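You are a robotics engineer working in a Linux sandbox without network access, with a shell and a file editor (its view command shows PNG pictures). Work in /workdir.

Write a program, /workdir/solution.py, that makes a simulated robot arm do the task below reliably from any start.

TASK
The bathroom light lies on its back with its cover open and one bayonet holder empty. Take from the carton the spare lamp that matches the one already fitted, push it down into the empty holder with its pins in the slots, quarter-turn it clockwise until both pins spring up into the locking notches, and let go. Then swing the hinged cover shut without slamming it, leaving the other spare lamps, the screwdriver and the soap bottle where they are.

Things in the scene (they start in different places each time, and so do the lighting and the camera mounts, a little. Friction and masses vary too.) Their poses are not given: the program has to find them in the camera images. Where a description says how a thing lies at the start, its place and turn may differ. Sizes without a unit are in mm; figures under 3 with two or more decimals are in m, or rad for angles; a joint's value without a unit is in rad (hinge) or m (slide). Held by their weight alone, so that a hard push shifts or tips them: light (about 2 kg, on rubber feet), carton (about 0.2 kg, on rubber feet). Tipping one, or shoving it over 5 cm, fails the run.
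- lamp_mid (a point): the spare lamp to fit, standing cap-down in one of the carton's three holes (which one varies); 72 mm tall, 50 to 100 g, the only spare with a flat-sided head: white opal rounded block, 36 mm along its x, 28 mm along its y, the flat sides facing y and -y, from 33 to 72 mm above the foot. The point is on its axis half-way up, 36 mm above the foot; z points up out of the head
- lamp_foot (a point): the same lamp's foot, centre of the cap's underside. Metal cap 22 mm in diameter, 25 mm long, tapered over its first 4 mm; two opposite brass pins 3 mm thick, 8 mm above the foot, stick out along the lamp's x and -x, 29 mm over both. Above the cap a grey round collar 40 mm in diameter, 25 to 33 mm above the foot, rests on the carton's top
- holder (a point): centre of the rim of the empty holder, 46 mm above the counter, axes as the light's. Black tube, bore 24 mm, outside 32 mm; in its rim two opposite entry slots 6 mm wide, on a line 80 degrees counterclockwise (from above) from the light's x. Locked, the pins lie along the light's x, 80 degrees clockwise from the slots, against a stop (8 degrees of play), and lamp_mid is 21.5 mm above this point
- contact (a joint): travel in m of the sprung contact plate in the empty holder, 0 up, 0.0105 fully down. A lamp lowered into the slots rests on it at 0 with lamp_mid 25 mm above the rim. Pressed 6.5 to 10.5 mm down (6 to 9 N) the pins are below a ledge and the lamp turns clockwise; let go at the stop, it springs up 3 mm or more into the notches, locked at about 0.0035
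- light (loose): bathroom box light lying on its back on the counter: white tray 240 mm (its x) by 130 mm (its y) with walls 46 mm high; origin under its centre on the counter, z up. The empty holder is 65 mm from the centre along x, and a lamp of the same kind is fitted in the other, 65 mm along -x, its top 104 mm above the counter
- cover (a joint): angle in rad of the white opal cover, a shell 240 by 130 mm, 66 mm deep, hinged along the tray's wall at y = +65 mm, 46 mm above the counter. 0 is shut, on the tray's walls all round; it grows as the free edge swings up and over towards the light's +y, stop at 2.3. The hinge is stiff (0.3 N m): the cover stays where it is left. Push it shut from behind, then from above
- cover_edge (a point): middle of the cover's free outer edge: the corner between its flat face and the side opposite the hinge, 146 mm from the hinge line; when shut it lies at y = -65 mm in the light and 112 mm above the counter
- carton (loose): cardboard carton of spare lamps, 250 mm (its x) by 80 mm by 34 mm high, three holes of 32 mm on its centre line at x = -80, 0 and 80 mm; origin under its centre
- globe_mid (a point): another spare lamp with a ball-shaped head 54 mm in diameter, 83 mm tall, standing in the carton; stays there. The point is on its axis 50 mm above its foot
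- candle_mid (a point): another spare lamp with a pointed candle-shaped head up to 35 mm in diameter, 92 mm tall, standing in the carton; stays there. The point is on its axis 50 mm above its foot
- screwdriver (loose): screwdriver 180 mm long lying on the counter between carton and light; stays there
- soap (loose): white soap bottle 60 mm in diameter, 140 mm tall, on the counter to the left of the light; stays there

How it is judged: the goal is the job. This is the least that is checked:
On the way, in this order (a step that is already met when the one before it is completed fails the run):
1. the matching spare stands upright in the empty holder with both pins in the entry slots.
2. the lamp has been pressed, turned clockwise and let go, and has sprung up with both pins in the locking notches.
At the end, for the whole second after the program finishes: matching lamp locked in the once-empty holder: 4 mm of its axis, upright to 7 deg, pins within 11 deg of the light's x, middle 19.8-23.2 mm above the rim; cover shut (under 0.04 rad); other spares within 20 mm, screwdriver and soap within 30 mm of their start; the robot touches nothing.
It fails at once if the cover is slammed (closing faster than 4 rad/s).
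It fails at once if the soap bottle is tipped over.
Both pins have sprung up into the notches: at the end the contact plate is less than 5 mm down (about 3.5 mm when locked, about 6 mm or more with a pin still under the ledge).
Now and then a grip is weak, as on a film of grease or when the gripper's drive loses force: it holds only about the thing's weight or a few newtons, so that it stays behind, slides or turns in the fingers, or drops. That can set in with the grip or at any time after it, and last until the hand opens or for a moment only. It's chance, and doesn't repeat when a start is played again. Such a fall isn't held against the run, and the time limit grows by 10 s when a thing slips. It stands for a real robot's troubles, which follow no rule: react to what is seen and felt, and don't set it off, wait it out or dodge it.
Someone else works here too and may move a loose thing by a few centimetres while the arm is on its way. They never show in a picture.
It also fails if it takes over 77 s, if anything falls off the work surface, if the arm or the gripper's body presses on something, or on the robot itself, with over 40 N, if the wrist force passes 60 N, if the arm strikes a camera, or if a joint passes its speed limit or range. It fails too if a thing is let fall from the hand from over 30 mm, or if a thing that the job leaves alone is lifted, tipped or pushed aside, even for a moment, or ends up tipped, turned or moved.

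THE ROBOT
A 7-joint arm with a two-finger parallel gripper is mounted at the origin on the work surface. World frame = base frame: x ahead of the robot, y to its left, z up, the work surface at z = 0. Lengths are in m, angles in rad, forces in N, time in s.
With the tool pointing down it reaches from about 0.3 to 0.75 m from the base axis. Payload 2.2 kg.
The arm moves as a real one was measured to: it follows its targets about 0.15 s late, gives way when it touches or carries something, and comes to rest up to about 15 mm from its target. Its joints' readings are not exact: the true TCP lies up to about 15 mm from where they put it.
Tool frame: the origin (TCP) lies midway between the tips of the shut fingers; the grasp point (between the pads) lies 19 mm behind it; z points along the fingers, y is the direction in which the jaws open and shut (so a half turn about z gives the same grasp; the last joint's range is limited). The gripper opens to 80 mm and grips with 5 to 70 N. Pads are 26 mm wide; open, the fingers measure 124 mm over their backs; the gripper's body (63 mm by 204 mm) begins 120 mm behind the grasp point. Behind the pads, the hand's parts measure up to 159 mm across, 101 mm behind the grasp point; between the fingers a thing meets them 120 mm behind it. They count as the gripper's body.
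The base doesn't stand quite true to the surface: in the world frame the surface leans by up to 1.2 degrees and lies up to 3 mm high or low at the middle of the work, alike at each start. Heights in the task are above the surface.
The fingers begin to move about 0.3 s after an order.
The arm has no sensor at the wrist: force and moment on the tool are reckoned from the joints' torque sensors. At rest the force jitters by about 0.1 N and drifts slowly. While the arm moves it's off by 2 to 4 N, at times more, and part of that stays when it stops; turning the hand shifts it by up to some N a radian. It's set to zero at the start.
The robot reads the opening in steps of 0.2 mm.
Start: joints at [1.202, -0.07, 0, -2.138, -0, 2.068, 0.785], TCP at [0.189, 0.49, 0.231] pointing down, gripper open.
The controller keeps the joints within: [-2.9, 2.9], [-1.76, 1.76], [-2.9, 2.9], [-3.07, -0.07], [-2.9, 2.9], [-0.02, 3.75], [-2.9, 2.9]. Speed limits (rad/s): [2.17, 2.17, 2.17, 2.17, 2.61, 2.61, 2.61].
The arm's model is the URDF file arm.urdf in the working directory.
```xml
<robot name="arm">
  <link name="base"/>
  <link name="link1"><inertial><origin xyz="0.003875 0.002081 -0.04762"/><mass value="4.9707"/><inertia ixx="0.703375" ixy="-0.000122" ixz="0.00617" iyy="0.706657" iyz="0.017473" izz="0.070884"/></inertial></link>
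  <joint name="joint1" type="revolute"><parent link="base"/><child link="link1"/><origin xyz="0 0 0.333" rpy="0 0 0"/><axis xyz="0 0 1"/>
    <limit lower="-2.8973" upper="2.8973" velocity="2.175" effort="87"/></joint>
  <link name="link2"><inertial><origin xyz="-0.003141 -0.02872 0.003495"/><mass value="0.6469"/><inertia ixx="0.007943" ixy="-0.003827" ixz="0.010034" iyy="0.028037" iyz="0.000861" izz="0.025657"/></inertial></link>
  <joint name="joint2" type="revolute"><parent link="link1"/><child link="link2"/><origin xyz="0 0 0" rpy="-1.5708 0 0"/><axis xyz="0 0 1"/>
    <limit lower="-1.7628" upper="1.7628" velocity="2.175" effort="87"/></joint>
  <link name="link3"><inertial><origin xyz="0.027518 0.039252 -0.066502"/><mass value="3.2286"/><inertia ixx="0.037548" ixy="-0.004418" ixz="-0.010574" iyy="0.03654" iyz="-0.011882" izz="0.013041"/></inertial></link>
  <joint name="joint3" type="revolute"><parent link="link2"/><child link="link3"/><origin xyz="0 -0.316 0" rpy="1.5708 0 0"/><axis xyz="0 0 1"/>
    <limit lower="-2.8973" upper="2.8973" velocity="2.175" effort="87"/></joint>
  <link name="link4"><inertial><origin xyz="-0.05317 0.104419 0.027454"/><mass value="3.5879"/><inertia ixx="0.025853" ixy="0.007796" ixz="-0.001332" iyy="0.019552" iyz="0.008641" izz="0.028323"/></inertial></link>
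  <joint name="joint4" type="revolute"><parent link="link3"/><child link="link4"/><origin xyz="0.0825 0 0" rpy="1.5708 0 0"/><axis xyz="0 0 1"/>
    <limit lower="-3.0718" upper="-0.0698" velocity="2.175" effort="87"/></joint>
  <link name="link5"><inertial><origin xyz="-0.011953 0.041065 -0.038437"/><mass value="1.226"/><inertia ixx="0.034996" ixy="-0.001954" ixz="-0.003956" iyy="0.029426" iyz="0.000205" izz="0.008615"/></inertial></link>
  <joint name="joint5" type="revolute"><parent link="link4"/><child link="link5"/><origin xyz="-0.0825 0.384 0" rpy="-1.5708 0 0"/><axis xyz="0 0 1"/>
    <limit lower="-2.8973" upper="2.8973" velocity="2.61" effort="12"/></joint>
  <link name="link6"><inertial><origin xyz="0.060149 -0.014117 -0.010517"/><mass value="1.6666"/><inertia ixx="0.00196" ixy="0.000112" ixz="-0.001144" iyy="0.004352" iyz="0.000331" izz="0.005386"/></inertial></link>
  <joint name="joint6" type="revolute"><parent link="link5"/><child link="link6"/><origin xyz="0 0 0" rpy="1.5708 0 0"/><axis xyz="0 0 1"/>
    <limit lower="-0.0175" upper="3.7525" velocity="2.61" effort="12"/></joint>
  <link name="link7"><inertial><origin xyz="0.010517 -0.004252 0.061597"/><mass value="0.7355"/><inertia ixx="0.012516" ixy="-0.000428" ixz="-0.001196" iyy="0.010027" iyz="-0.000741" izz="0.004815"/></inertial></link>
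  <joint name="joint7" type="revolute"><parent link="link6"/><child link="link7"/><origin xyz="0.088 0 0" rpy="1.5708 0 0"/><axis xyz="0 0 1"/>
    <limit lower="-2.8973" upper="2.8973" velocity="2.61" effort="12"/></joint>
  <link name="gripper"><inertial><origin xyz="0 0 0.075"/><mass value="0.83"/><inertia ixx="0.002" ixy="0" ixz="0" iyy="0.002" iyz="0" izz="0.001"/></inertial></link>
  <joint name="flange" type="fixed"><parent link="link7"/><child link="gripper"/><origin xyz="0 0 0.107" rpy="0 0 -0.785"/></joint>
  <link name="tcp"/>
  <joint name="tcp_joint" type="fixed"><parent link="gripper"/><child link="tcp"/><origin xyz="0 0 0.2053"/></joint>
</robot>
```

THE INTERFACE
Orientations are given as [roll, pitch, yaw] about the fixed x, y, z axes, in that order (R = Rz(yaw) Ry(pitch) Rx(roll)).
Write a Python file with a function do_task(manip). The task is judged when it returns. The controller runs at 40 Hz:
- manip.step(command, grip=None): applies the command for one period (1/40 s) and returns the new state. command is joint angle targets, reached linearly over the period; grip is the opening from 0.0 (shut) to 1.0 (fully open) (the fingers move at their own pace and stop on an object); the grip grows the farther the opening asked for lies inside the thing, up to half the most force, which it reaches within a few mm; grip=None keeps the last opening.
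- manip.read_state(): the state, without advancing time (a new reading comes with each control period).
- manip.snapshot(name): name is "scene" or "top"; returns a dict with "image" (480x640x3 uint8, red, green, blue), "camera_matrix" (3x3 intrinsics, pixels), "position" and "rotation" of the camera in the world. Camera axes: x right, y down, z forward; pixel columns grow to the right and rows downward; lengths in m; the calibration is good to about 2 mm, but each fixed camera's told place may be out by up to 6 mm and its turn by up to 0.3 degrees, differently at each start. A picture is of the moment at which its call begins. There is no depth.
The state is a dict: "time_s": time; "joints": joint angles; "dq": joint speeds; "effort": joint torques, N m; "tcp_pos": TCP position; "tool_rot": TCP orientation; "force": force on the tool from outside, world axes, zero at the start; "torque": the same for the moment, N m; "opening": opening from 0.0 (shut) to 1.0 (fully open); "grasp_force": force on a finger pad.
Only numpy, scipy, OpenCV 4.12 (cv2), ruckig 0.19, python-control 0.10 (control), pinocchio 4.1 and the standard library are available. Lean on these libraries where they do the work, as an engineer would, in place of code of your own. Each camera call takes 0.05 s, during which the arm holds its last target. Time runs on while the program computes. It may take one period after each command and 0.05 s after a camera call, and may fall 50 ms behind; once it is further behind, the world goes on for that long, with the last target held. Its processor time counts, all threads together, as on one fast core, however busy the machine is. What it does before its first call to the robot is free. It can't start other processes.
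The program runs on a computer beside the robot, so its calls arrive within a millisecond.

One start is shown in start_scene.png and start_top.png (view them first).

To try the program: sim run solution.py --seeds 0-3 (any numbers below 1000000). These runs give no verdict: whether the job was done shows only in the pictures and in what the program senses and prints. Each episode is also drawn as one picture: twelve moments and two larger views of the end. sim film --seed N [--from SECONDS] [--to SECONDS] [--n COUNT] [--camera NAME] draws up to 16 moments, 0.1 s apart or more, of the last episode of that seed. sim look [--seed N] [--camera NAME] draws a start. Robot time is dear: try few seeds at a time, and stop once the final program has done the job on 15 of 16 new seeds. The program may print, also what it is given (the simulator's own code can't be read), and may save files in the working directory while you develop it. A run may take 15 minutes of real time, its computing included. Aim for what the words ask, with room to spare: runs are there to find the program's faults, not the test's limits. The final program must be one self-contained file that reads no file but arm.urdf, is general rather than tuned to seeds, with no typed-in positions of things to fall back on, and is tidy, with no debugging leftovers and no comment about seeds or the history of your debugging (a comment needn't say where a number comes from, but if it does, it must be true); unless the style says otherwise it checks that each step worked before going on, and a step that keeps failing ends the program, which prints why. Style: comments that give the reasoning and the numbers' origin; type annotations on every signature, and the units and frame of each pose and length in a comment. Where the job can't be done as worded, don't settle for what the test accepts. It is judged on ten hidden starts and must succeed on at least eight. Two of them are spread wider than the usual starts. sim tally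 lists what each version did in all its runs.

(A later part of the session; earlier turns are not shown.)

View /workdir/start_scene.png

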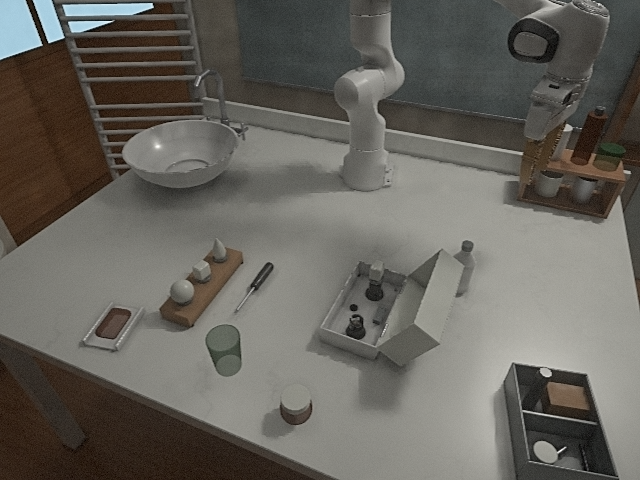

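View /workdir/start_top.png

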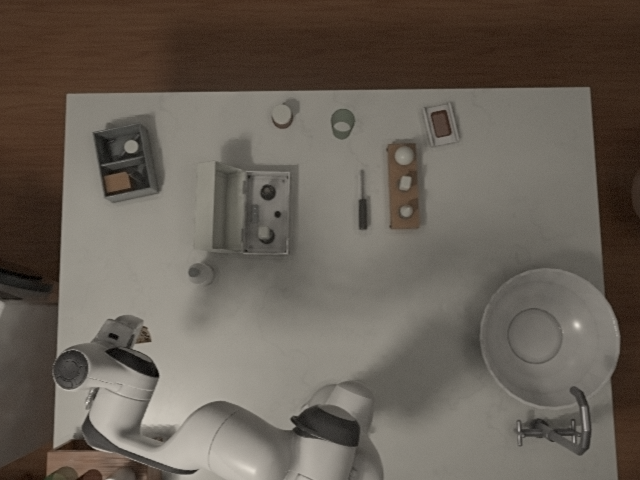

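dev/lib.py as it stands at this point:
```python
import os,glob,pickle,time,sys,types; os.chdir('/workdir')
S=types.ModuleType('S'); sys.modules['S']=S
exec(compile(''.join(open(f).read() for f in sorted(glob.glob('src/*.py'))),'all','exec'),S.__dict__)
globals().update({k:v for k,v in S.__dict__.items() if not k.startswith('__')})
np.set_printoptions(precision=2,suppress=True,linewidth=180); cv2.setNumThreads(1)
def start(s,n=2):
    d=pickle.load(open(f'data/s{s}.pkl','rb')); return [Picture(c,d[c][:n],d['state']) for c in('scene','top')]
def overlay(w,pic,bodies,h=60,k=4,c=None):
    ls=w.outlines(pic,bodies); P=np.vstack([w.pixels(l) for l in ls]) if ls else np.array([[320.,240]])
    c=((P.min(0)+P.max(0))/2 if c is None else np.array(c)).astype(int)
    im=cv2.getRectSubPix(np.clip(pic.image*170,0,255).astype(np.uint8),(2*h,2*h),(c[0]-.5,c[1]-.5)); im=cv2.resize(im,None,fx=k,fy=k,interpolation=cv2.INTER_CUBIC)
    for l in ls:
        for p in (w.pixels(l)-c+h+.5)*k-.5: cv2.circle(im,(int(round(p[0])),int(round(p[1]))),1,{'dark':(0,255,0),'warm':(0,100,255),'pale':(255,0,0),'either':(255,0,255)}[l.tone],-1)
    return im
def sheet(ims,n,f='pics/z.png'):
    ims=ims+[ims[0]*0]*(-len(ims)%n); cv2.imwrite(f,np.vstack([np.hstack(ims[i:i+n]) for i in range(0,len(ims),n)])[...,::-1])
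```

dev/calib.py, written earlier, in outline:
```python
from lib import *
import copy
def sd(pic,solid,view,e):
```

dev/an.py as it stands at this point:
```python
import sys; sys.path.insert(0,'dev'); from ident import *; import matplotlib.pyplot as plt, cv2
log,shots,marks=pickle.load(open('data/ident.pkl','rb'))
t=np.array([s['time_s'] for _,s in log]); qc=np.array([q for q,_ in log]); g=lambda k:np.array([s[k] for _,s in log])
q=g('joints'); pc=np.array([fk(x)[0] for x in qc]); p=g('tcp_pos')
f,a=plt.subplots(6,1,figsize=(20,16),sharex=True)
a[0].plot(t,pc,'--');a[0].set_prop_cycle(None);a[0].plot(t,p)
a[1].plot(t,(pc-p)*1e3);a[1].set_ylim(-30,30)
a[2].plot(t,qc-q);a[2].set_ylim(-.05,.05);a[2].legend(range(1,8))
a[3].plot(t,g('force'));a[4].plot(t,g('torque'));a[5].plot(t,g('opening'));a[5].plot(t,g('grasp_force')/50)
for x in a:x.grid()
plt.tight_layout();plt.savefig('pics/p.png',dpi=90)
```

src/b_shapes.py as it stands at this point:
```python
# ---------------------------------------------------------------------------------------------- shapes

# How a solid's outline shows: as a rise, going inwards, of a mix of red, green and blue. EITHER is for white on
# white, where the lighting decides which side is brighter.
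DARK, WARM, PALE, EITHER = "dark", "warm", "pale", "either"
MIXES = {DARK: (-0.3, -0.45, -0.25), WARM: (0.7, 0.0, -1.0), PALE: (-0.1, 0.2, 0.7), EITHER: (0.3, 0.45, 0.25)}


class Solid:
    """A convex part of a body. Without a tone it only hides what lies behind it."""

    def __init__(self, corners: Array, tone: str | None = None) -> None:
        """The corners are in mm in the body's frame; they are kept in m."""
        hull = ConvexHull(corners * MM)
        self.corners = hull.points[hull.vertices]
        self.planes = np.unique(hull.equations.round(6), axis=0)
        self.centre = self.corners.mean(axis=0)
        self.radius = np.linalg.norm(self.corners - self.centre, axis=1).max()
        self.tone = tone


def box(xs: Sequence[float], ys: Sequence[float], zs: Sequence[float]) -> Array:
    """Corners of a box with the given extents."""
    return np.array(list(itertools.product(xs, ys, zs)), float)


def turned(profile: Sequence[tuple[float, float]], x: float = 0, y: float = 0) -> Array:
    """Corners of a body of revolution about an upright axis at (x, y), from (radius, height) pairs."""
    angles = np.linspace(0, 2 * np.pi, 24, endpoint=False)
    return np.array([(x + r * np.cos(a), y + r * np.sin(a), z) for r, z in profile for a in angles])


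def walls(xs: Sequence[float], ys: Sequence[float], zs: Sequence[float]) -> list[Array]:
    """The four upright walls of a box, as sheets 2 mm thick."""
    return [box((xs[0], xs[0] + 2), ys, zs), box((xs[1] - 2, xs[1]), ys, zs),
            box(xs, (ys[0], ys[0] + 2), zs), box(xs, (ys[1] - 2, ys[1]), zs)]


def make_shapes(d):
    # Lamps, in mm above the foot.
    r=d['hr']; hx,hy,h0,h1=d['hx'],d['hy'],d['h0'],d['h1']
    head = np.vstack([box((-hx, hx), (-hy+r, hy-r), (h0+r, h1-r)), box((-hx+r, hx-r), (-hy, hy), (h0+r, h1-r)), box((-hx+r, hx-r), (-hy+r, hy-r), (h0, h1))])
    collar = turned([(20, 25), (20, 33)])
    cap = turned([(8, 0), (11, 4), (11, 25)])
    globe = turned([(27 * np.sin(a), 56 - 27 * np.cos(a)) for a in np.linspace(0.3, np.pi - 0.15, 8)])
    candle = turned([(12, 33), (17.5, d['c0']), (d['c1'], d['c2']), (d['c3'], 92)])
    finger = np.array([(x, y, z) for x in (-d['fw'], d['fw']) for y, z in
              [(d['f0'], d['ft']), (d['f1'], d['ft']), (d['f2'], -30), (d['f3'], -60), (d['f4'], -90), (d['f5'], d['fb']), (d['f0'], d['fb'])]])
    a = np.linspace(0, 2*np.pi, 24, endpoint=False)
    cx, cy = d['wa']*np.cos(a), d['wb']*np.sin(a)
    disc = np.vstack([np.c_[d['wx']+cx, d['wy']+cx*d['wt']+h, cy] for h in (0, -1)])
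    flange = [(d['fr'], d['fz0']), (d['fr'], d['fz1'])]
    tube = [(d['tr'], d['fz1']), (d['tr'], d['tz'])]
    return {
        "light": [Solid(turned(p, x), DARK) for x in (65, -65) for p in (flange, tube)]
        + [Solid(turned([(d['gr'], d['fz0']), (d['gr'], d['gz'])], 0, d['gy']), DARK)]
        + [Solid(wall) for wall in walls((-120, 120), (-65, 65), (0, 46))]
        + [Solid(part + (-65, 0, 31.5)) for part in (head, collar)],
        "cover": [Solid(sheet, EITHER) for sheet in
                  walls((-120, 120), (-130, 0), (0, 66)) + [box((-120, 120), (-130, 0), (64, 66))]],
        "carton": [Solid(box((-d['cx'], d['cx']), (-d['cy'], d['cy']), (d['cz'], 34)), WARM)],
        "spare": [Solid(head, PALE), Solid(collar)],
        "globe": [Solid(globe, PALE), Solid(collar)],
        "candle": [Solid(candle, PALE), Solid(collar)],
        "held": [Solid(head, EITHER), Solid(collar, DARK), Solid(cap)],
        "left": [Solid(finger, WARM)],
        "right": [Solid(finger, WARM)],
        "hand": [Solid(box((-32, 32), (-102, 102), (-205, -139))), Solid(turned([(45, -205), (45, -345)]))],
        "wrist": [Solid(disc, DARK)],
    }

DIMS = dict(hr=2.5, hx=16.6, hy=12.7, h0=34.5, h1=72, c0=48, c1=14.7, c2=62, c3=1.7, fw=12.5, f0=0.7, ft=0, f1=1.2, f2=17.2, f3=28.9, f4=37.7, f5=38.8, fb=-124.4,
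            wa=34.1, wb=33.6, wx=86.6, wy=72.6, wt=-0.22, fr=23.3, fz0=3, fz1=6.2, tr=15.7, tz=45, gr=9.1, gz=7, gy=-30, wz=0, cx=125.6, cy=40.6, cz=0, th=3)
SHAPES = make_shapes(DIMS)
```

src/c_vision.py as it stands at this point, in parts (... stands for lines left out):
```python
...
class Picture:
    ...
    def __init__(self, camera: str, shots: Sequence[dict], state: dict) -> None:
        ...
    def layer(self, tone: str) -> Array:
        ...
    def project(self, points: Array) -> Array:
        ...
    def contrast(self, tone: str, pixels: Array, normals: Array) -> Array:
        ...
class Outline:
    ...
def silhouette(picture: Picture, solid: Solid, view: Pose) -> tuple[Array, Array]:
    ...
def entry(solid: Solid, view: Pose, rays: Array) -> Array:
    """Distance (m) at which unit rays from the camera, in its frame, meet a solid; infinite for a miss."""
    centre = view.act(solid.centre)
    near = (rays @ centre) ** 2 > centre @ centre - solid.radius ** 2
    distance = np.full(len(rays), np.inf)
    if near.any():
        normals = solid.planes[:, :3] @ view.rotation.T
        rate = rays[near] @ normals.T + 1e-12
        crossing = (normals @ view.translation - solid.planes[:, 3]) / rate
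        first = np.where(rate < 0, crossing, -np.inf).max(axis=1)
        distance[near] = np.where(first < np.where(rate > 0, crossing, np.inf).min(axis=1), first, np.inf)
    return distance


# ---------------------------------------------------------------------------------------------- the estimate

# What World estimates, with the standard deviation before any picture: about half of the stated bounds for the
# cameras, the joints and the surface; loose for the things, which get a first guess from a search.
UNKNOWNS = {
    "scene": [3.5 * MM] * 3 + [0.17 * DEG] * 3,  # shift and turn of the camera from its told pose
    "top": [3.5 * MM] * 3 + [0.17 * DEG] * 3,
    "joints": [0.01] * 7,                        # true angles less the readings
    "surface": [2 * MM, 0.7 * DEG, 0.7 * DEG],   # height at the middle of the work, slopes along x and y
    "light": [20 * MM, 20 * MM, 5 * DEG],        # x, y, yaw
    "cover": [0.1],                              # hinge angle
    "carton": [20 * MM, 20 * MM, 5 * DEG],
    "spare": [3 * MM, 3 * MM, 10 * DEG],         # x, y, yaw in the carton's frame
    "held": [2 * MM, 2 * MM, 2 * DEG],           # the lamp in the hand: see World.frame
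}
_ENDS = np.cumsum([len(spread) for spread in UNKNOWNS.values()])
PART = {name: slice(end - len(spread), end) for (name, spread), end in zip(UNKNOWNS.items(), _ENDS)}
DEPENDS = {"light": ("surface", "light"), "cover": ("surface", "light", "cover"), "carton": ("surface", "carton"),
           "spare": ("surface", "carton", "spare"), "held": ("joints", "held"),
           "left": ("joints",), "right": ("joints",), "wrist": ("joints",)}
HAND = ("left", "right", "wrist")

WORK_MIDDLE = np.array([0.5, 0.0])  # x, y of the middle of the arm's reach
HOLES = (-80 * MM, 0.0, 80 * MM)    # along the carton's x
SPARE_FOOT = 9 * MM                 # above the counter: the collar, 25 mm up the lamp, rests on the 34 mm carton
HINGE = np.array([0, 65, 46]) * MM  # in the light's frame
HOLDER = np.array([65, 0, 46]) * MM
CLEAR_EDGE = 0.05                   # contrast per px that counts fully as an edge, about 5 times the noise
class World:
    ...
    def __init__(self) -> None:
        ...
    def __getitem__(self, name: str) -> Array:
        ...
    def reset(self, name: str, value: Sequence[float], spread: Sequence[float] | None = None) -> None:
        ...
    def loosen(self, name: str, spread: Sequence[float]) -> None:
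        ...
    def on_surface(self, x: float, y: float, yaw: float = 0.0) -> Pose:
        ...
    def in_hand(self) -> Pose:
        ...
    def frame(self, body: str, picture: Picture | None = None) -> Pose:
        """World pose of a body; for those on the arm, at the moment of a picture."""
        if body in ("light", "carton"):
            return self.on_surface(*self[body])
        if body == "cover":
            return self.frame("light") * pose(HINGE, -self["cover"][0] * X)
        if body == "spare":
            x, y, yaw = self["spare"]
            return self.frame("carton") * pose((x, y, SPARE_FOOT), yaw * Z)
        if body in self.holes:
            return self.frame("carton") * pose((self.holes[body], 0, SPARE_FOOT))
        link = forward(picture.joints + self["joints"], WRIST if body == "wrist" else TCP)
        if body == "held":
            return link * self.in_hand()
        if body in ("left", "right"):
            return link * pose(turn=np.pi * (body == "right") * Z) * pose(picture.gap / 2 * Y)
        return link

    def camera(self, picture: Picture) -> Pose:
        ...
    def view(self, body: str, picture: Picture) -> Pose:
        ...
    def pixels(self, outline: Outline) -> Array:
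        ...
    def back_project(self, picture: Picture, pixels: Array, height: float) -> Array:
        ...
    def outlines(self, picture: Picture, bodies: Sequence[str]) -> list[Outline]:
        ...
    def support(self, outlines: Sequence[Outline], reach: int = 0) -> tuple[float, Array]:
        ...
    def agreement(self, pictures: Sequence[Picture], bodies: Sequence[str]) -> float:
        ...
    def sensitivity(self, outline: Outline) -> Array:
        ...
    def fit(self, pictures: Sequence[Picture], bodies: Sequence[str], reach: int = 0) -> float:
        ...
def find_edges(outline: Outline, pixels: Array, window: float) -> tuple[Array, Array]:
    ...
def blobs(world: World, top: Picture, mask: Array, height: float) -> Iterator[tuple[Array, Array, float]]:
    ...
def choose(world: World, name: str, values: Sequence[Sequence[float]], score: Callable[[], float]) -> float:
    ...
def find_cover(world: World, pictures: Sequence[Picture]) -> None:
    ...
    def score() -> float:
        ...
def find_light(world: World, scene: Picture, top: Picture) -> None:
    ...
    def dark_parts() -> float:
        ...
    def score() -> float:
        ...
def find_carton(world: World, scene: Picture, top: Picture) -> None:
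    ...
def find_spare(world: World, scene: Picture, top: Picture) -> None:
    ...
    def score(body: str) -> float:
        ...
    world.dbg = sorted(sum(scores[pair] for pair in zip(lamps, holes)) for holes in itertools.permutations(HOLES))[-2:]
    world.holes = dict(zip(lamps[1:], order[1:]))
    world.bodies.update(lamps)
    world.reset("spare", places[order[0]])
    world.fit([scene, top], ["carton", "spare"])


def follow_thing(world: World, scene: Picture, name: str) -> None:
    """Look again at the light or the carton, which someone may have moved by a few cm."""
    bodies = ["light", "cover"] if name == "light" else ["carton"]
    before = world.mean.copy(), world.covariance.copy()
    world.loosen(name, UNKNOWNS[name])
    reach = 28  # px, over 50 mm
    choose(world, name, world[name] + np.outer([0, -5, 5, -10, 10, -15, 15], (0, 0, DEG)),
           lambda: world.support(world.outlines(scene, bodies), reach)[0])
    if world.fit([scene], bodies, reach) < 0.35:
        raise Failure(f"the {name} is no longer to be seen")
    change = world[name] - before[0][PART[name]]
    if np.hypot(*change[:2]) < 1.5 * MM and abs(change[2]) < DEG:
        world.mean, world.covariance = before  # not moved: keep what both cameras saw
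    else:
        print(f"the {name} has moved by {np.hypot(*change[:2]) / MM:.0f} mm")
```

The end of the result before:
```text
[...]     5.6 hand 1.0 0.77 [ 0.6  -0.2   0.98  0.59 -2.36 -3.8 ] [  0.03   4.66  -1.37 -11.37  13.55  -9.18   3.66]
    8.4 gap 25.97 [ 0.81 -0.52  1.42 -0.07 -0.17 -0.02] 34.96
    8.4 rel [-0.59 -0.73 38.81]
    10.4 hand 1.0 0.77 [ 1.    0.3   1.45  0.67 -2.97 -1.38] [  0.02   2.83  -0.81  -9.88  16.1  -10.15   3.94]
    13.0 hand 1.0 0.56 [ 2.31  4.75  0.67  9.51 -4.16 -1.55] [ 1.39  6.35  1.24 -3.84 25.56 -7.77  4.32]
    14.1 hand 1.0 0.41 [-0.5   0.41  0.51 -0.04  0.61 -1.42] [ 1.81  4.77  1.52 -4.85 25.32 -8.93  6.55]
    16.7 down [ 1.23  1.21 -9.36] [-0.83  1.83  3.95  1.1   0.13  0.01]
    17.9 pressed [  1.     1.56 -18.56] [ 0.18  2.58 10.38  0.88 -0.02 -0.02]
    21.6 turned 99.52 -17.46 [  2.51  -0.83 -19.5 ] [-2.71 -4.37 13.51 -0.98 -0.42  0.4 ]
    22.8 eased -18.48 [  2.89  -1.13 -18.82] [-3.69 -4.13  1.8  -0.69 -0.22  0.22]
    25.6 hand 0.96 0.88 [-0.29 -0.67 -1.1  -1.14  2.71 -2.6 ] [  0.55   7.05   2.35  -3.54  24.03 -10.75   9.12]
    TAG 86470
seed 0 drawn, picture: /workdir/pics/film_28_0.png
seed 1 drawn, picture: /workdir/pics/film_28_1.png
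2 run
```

```bash
cd /workdir; cat >> dev/lib.py <<'E'
def run(s):
    L=pickle.load(open(f'data/run{s}.pkl','rb')); out=[]
    for r in L['pics']:
        p=Picture.__new__(Picture); p.camera=r['camera'];p.matrix=r['matrix'];p.told=Pose(r['told']);p.joints=r['joints'];p.gap=r['gap'];p.image=r['image'].astype(np.float32);p._layers={};p.t=r['t']
        w=World(); w.mean=r['mean'];w.covariance=r['cov'];w.bodies=r['bodies'];w.holes=r['holes']; out.append((p,w))
    return L['steps'],out
E
cat > dev/pl.py <<'E'
from lib import *
import matplotlib.pyplot as plt
def plot(ax,s,t0,t1,ref='light'):
    st,_=run(s); st=[x for x in st if t0<=x[0]['time_s']<=t1]; w=World(); w.mean=st[len(st)//2][3]; t=[x[0]['time_s'] for x in st]
    Lg=w.frame('light')*pose(HOLDER) if ref=='light' else w.frame(ref)
    for q,ls in (([x[0]['joints'] for x in st],'-'),([x[1] for x in st],':')):
        F=[Lg.actInv(forward(j+w['joints'])*w.in_hand()) for j in q]
        for a in ax: a.set_prop_cycle(None)
        ax[0].plot(t,[f.translation*1e3 for f in F],ls); ax[1].plot(t,[yaw_of(f)/DEG for f in F],ls); ax[2].plot(t,[f.rotation[:2,2]/DEG for f in F],ls)
    ax[3].plot(t,[x[0]['force']-x[4][:3] for x in st]); ax[4].plot(t,[x[0]['torque'][2] for x in st]); ax[4].plot(t,[x[0]['effort'][6] for x in st],alpha=.4); ax[5].plot(t,[x[0]['opening']*80 for x in st]); ax[5].plot(t,[x[0]['grasp_force'] for x in st])
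    for a,n in zip(ax,('foot %s'%s,'yaw','tilt','F','Tz','gap')): a.grid(); a.set_ylabel(n)
A=[a.split(':') for a in sys.argv[1:]]
f,ax=plt.subplots(6,len(A),figsize=(18,13),sharex='col',squeeze=False)
for i,a in enumerate(A): plot(ax[:,i],a[0],float(a[1]),float(a[2]),*a[3:])
plt.tight_layout(); plt.savefig('pics/p.png',dpi=90)
E
python3 dev/pl.py 0:14:23.5 1:14:23.5; cat > dev/t4.py <<'E'
from lib import *
ims=[]
for s in (0,1):
    _,P=run(s); Q=[(p,w) for p,w in P if p.camera=='scene'][4:]
    for i,(p,w) in enumerate(Q):
        c=p.project(w.camera(p).actInv(w.frame('held',p) if i<5 else w.frame('light')*pose(HOLDER)).act(np.array([0,0,.03]))[None])[0]
        ims.append(overlay(w,p,[],h=32,k=5,c=c))
        if i in(1,2): ims.append(overlay(w,p,['held','light','left','right'],h=32,k=5,c=c))
sheet(ims,4)
E
python3 dev/t4.py
```

View /workdir/pics/p.png

View /workdir/pics/z.png

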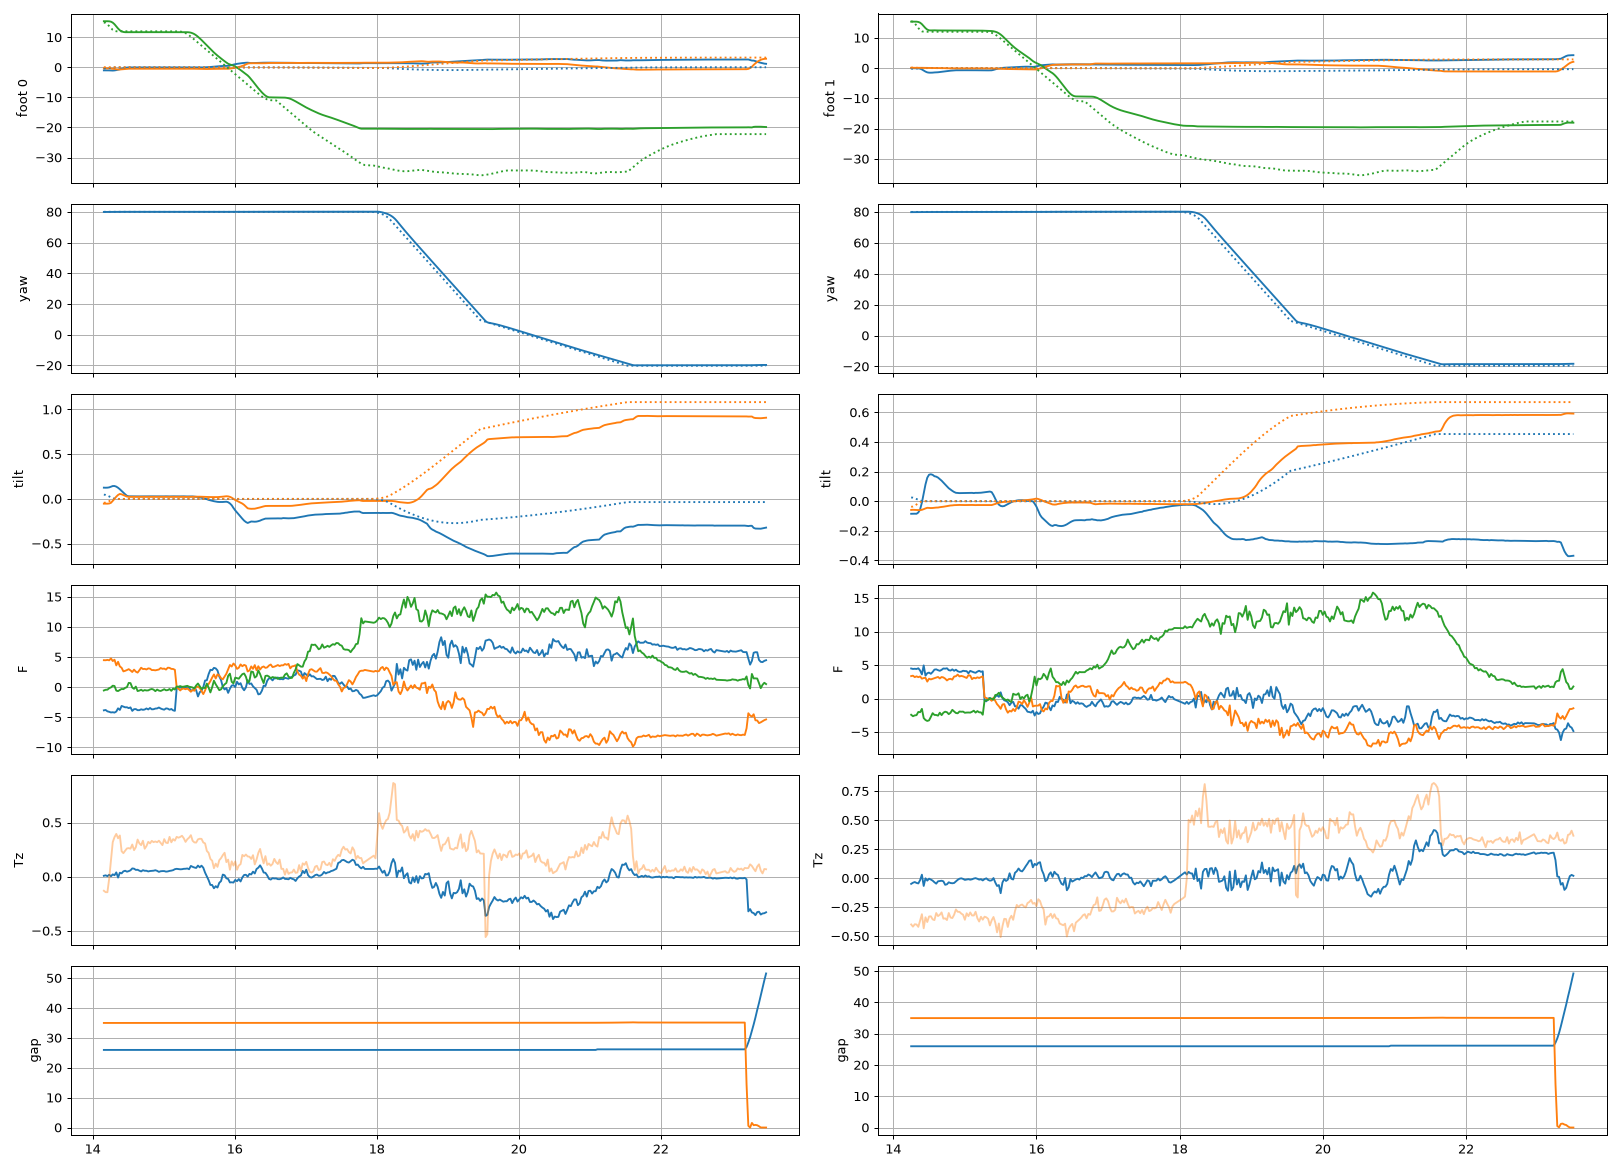

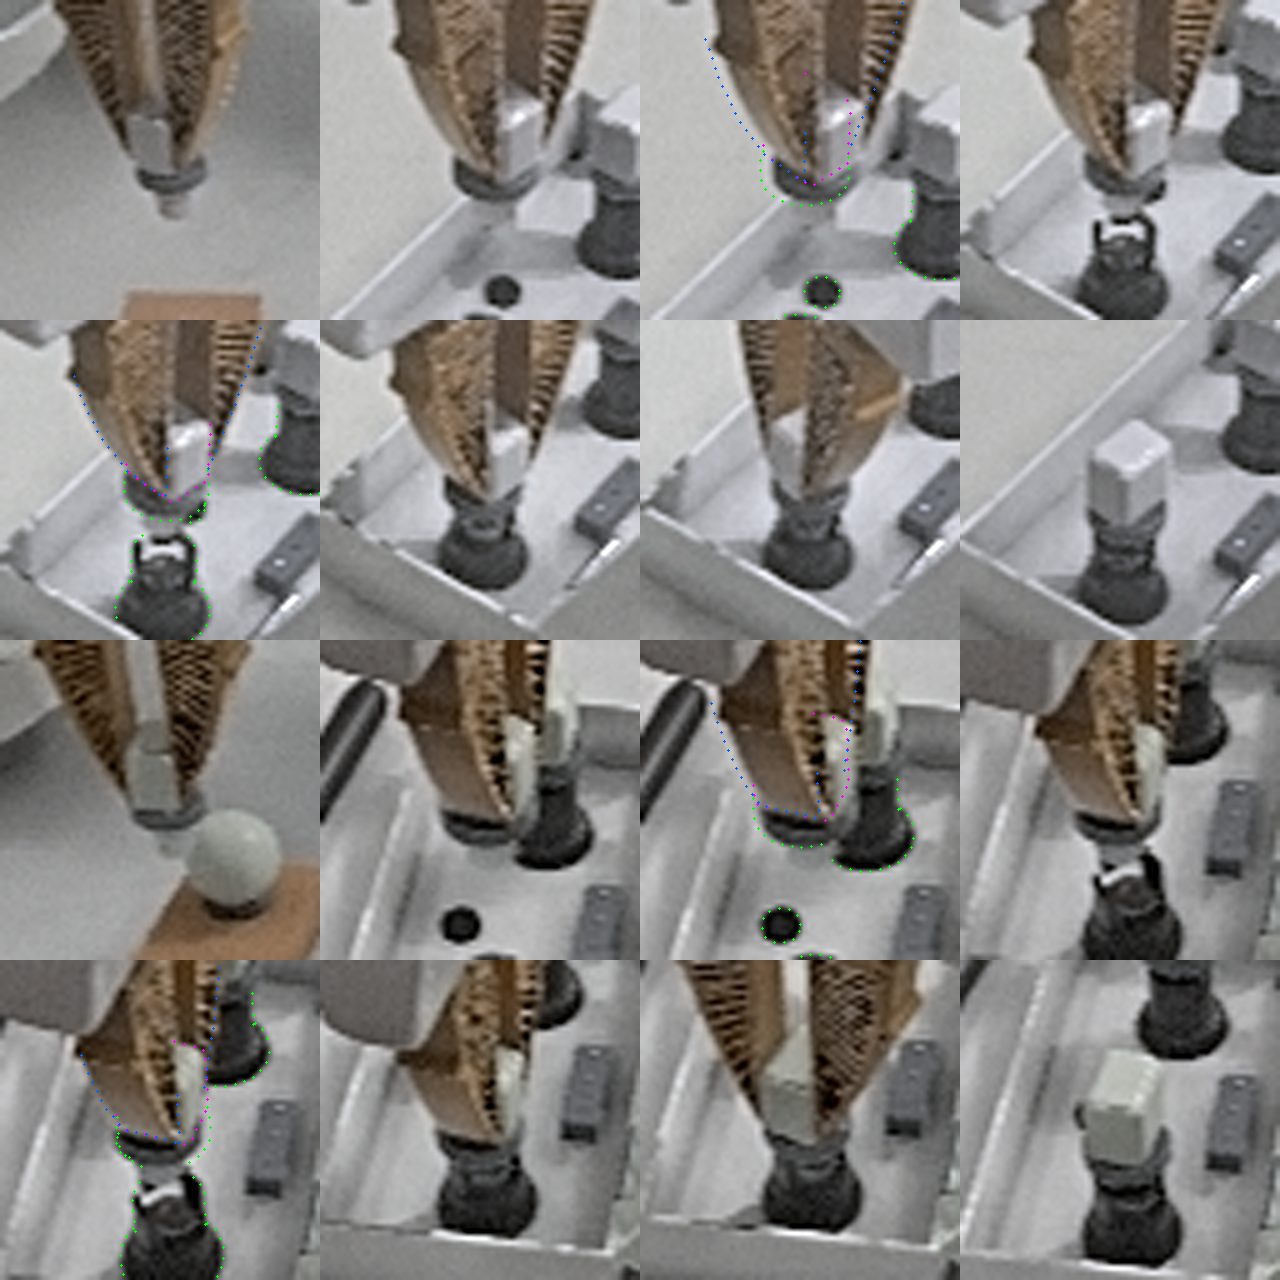

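```bash
cd /workdir; python3 - <<'E'
s=open('src/b_shapes.py').read()
s=s.replace('''"held": [Solid(head, EITHER), Solid(collar, DARK), Solid(cap)],''','''"held": [Solid(head, PALE), Solid(collar, DARK), Solid(cap, EITHER)],
        "soap": [Solid(turned([(d['sr'], 0), (d['sr'], d['s0']), (d['sn'], d['s1'])]), EITHER), Solid(turned([(d['sc'], d['s2']), (d['sc'], 140)]), DARK)],''')
s=s.replace("th=3","sr=30, s0=88, sn=13, s1=116, sc=14, s2=124")
open('src/b_shapes.py','w').write(s)
s=open('src/c_vision.py').read()
s=s.replace('''    "spare": [3 * MM''','''    "soap": [20 * MM, 20 * MM],
    "spare": [3 * MM''').replace('''"held": ("joints", "held"),''','''"held": ("joints", "held"), "soap": ("surface", "soap"),''').replace('if body in ("light", "carton"):','if body in ("light", "carton", "soap"):')
s=s.replace('''def follow_thing''','''def find_soap(world: World, pictures: Sequence[Picture]) -> None:
    """Find the soap bottle, if it stands anywhere near the back of the cover, by its grey cap and its sides."""
    light = world.frame("light")
    grid = np.mgrid[-24:25:4, -24:25:4, 0:1].reshape(3, -1).T * MM
    guesses = []
    for x, y in itertools.product(np.arange(-250, 251, 50) * MM, np.arange(150, 401, 50) * MM):
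        middle = light.act(np.array([x, y, 0]))
        world.reset("soap", middle[:2])
        scores = np.zeros(len(grid))
        for picture in pictures:
            view = world.view("soap", picture)
            for solid in SHAPES["soap"]:
                points, normals = silhouette(picture, solid, view)
                pixels = picture.project(apply(view, (points[:, None] + grid).reshape(-1, 3)))
                rise = picture.contrast(solid.tone, pixels.reshape(len(points), -1, 2), normals)
                scores += np.tanh(rise / CLEAR_EDGE).mean(axis=0) / (2 * len(pictures))
        guesses.append((scores.max(), *(middle + grid[scores.argmax()])[:2]))
    world.dbg = sorted(guesses)[::-1]
    world.reset("soap", max(guesses)[1:])
    world.fit(pictures, ["soap"])


def follow_thing''')
open('src/c_vision.py','w').write(s)
E
cat > dev/t5.py <<'E'
from calib import *
sets=[]
for s in range(24):
    sc,tp=start(s); w=World(); find_light(w,sc,tp); t=time.process_time(); find_soap(w,[sc,tp]); g=np.array(w.dbg); far=g[np.hypot(*(g[:,1:]-g[0,1:]).T)>.04]
    print(s,g[0],far[0],w.frame('light').actInv(w.frame('soap')).translation*1e3,round(time.process_time()-t,2)); sets.append((w,[(p,['light','soap']) for p in (sc,tp)]))
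for i in range(4): calib(sets,'sr s0 sn s1 sc s2'.split(),show=i==3)
sheet([overlay(w,p,['soap'],h=36,k=3) for w,o in sets for p,_ in o],8)
E
OMP_NUM_THREADS=1 python3 dev/t5.py
```

View /workdir/pics/z.png

```text
0 [0.81 0.47 0.4 ] [0.46 0.48 0.34] [-86.94 247.52  -0.  ] 0.07
1 [0.77 0.43 0.35] [0.37 0.5  0.14] [-114.34  337.03   -0.  ] 0.06
2 [0.84 0.5  0.4 ] [0.42 0.69 0.54] [-73.04 238.79  -0.  ] 0.06
3 [0.75 0.46 0.36] [0.36 0.42 0.32] [-85.02 375.64  -0.  ] 0.06
4 [0.62 0.45 0.43] [0.36 0.74 0.19] [-283.1   365.85   -0.  ] 0.06
5 [0.77 0.5  0.37] [0.39 0.87 0.19] [-179.63  280.45   -0.  ] 0.07
6 [0.74 0.45 0.39] [0.29 0.22 0.51] [  7.5  298.01  -0.  ] 0.06
7 [0.73 0.47 0.4 ] [0.44 0.76 0.54] [-130.04  243.96    0.  ] 0.06
8 [0.7  0.43 0.38] [0.38 0.42 0.24] [-74.53 263.79   0.  ] 0.06
9 [0.78 0.44 0.38] [0.37 0.76 0.54] [-157.03  312.25   -0.  ] 0.07
10 [0.76 0.47 0.41] [0.34 0.76 0.18] [-226.68  314.02   -0.  ] 0.07
11 [0.75 0.42 0.39] [0.27 0.82 0.16] [-238.41  256.01   -0.  ] 0.06
12 [0.82 0.51 0.4 ] [0.29 0.57 0.23] [-20.36 351.74  -0.  ] 0.06
13 [0.76 0.48 0.32] [0.4  0.48 0.26] [-90.39 263.22   0.  ] 0.06
14 [0.76 0.42 0.37] [0.33 0.47 0.19] [ 34.29 375.96  -0.  ] 0.06
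15 [0.71 0.57 0.44] [0.38 0.76 0.54] [ -1.38 253.58  -0.  ] 0.07
16 [0.72 0.41 0.41] [0.4  0.76 0.54] [-168.35  271.38   -0.  ] 0.06
17 [0.75 0.42 0.34] [0.37 0.44 0.3 ] [-158.11  211.18   -0.  ] 0.06
18 [0.75 0.45 0.4 ] [0.31 0.82 0.15] [-218.64  300.49   -0.  ] 0.06
19 [0.75 0.48 0.4 ] [0.31 0.69 0.53] [ -1.04 252.22  -0.  ] 0.06
20 [0.8  0.49 0.36] [0.28 0.22 0.5 ] [  7.26 280.78  -0.  ] 0.06
21 [0.65 0.46 0.39] [0.47 0.76 0.19] [-202.52  317.25   -0.  ] 0.06
22 [0.76 0.44 0.41] [0.41 0.69 0.53] [-120.89  270.19    0.  ] 0.06
23 [0.72 0.39 0.38] [0.32 0.57 0.24] [-188.71  288.88    0.  ] 0.06
{'sr': (28.622, 0.12), 's0': (84.825, 0.75), 'sn': (11.853, 1.49), 's1': (115.496, 2.65), 'sc': (13.347, 0.06), 's2': (126.671, 0.23)}
   ('light', 'dark', 'scene') 1716 mean 0.01 mad 0.20
   ('soap', 'dark', 'scene') 484 mean -0.05 mad 0.15
   ('soap', 'either', 'scene') 1096 mean -0.09 mad 0.81
   ('light', 'dark', 'top') 1461 mean 0.10 mad 0.22
   ('soap', 'dark', 'top') 385 mean 0.09 mad 0.24
   ('soap', 'either', 'top') 676 mean -0.26 mad 0.96
```

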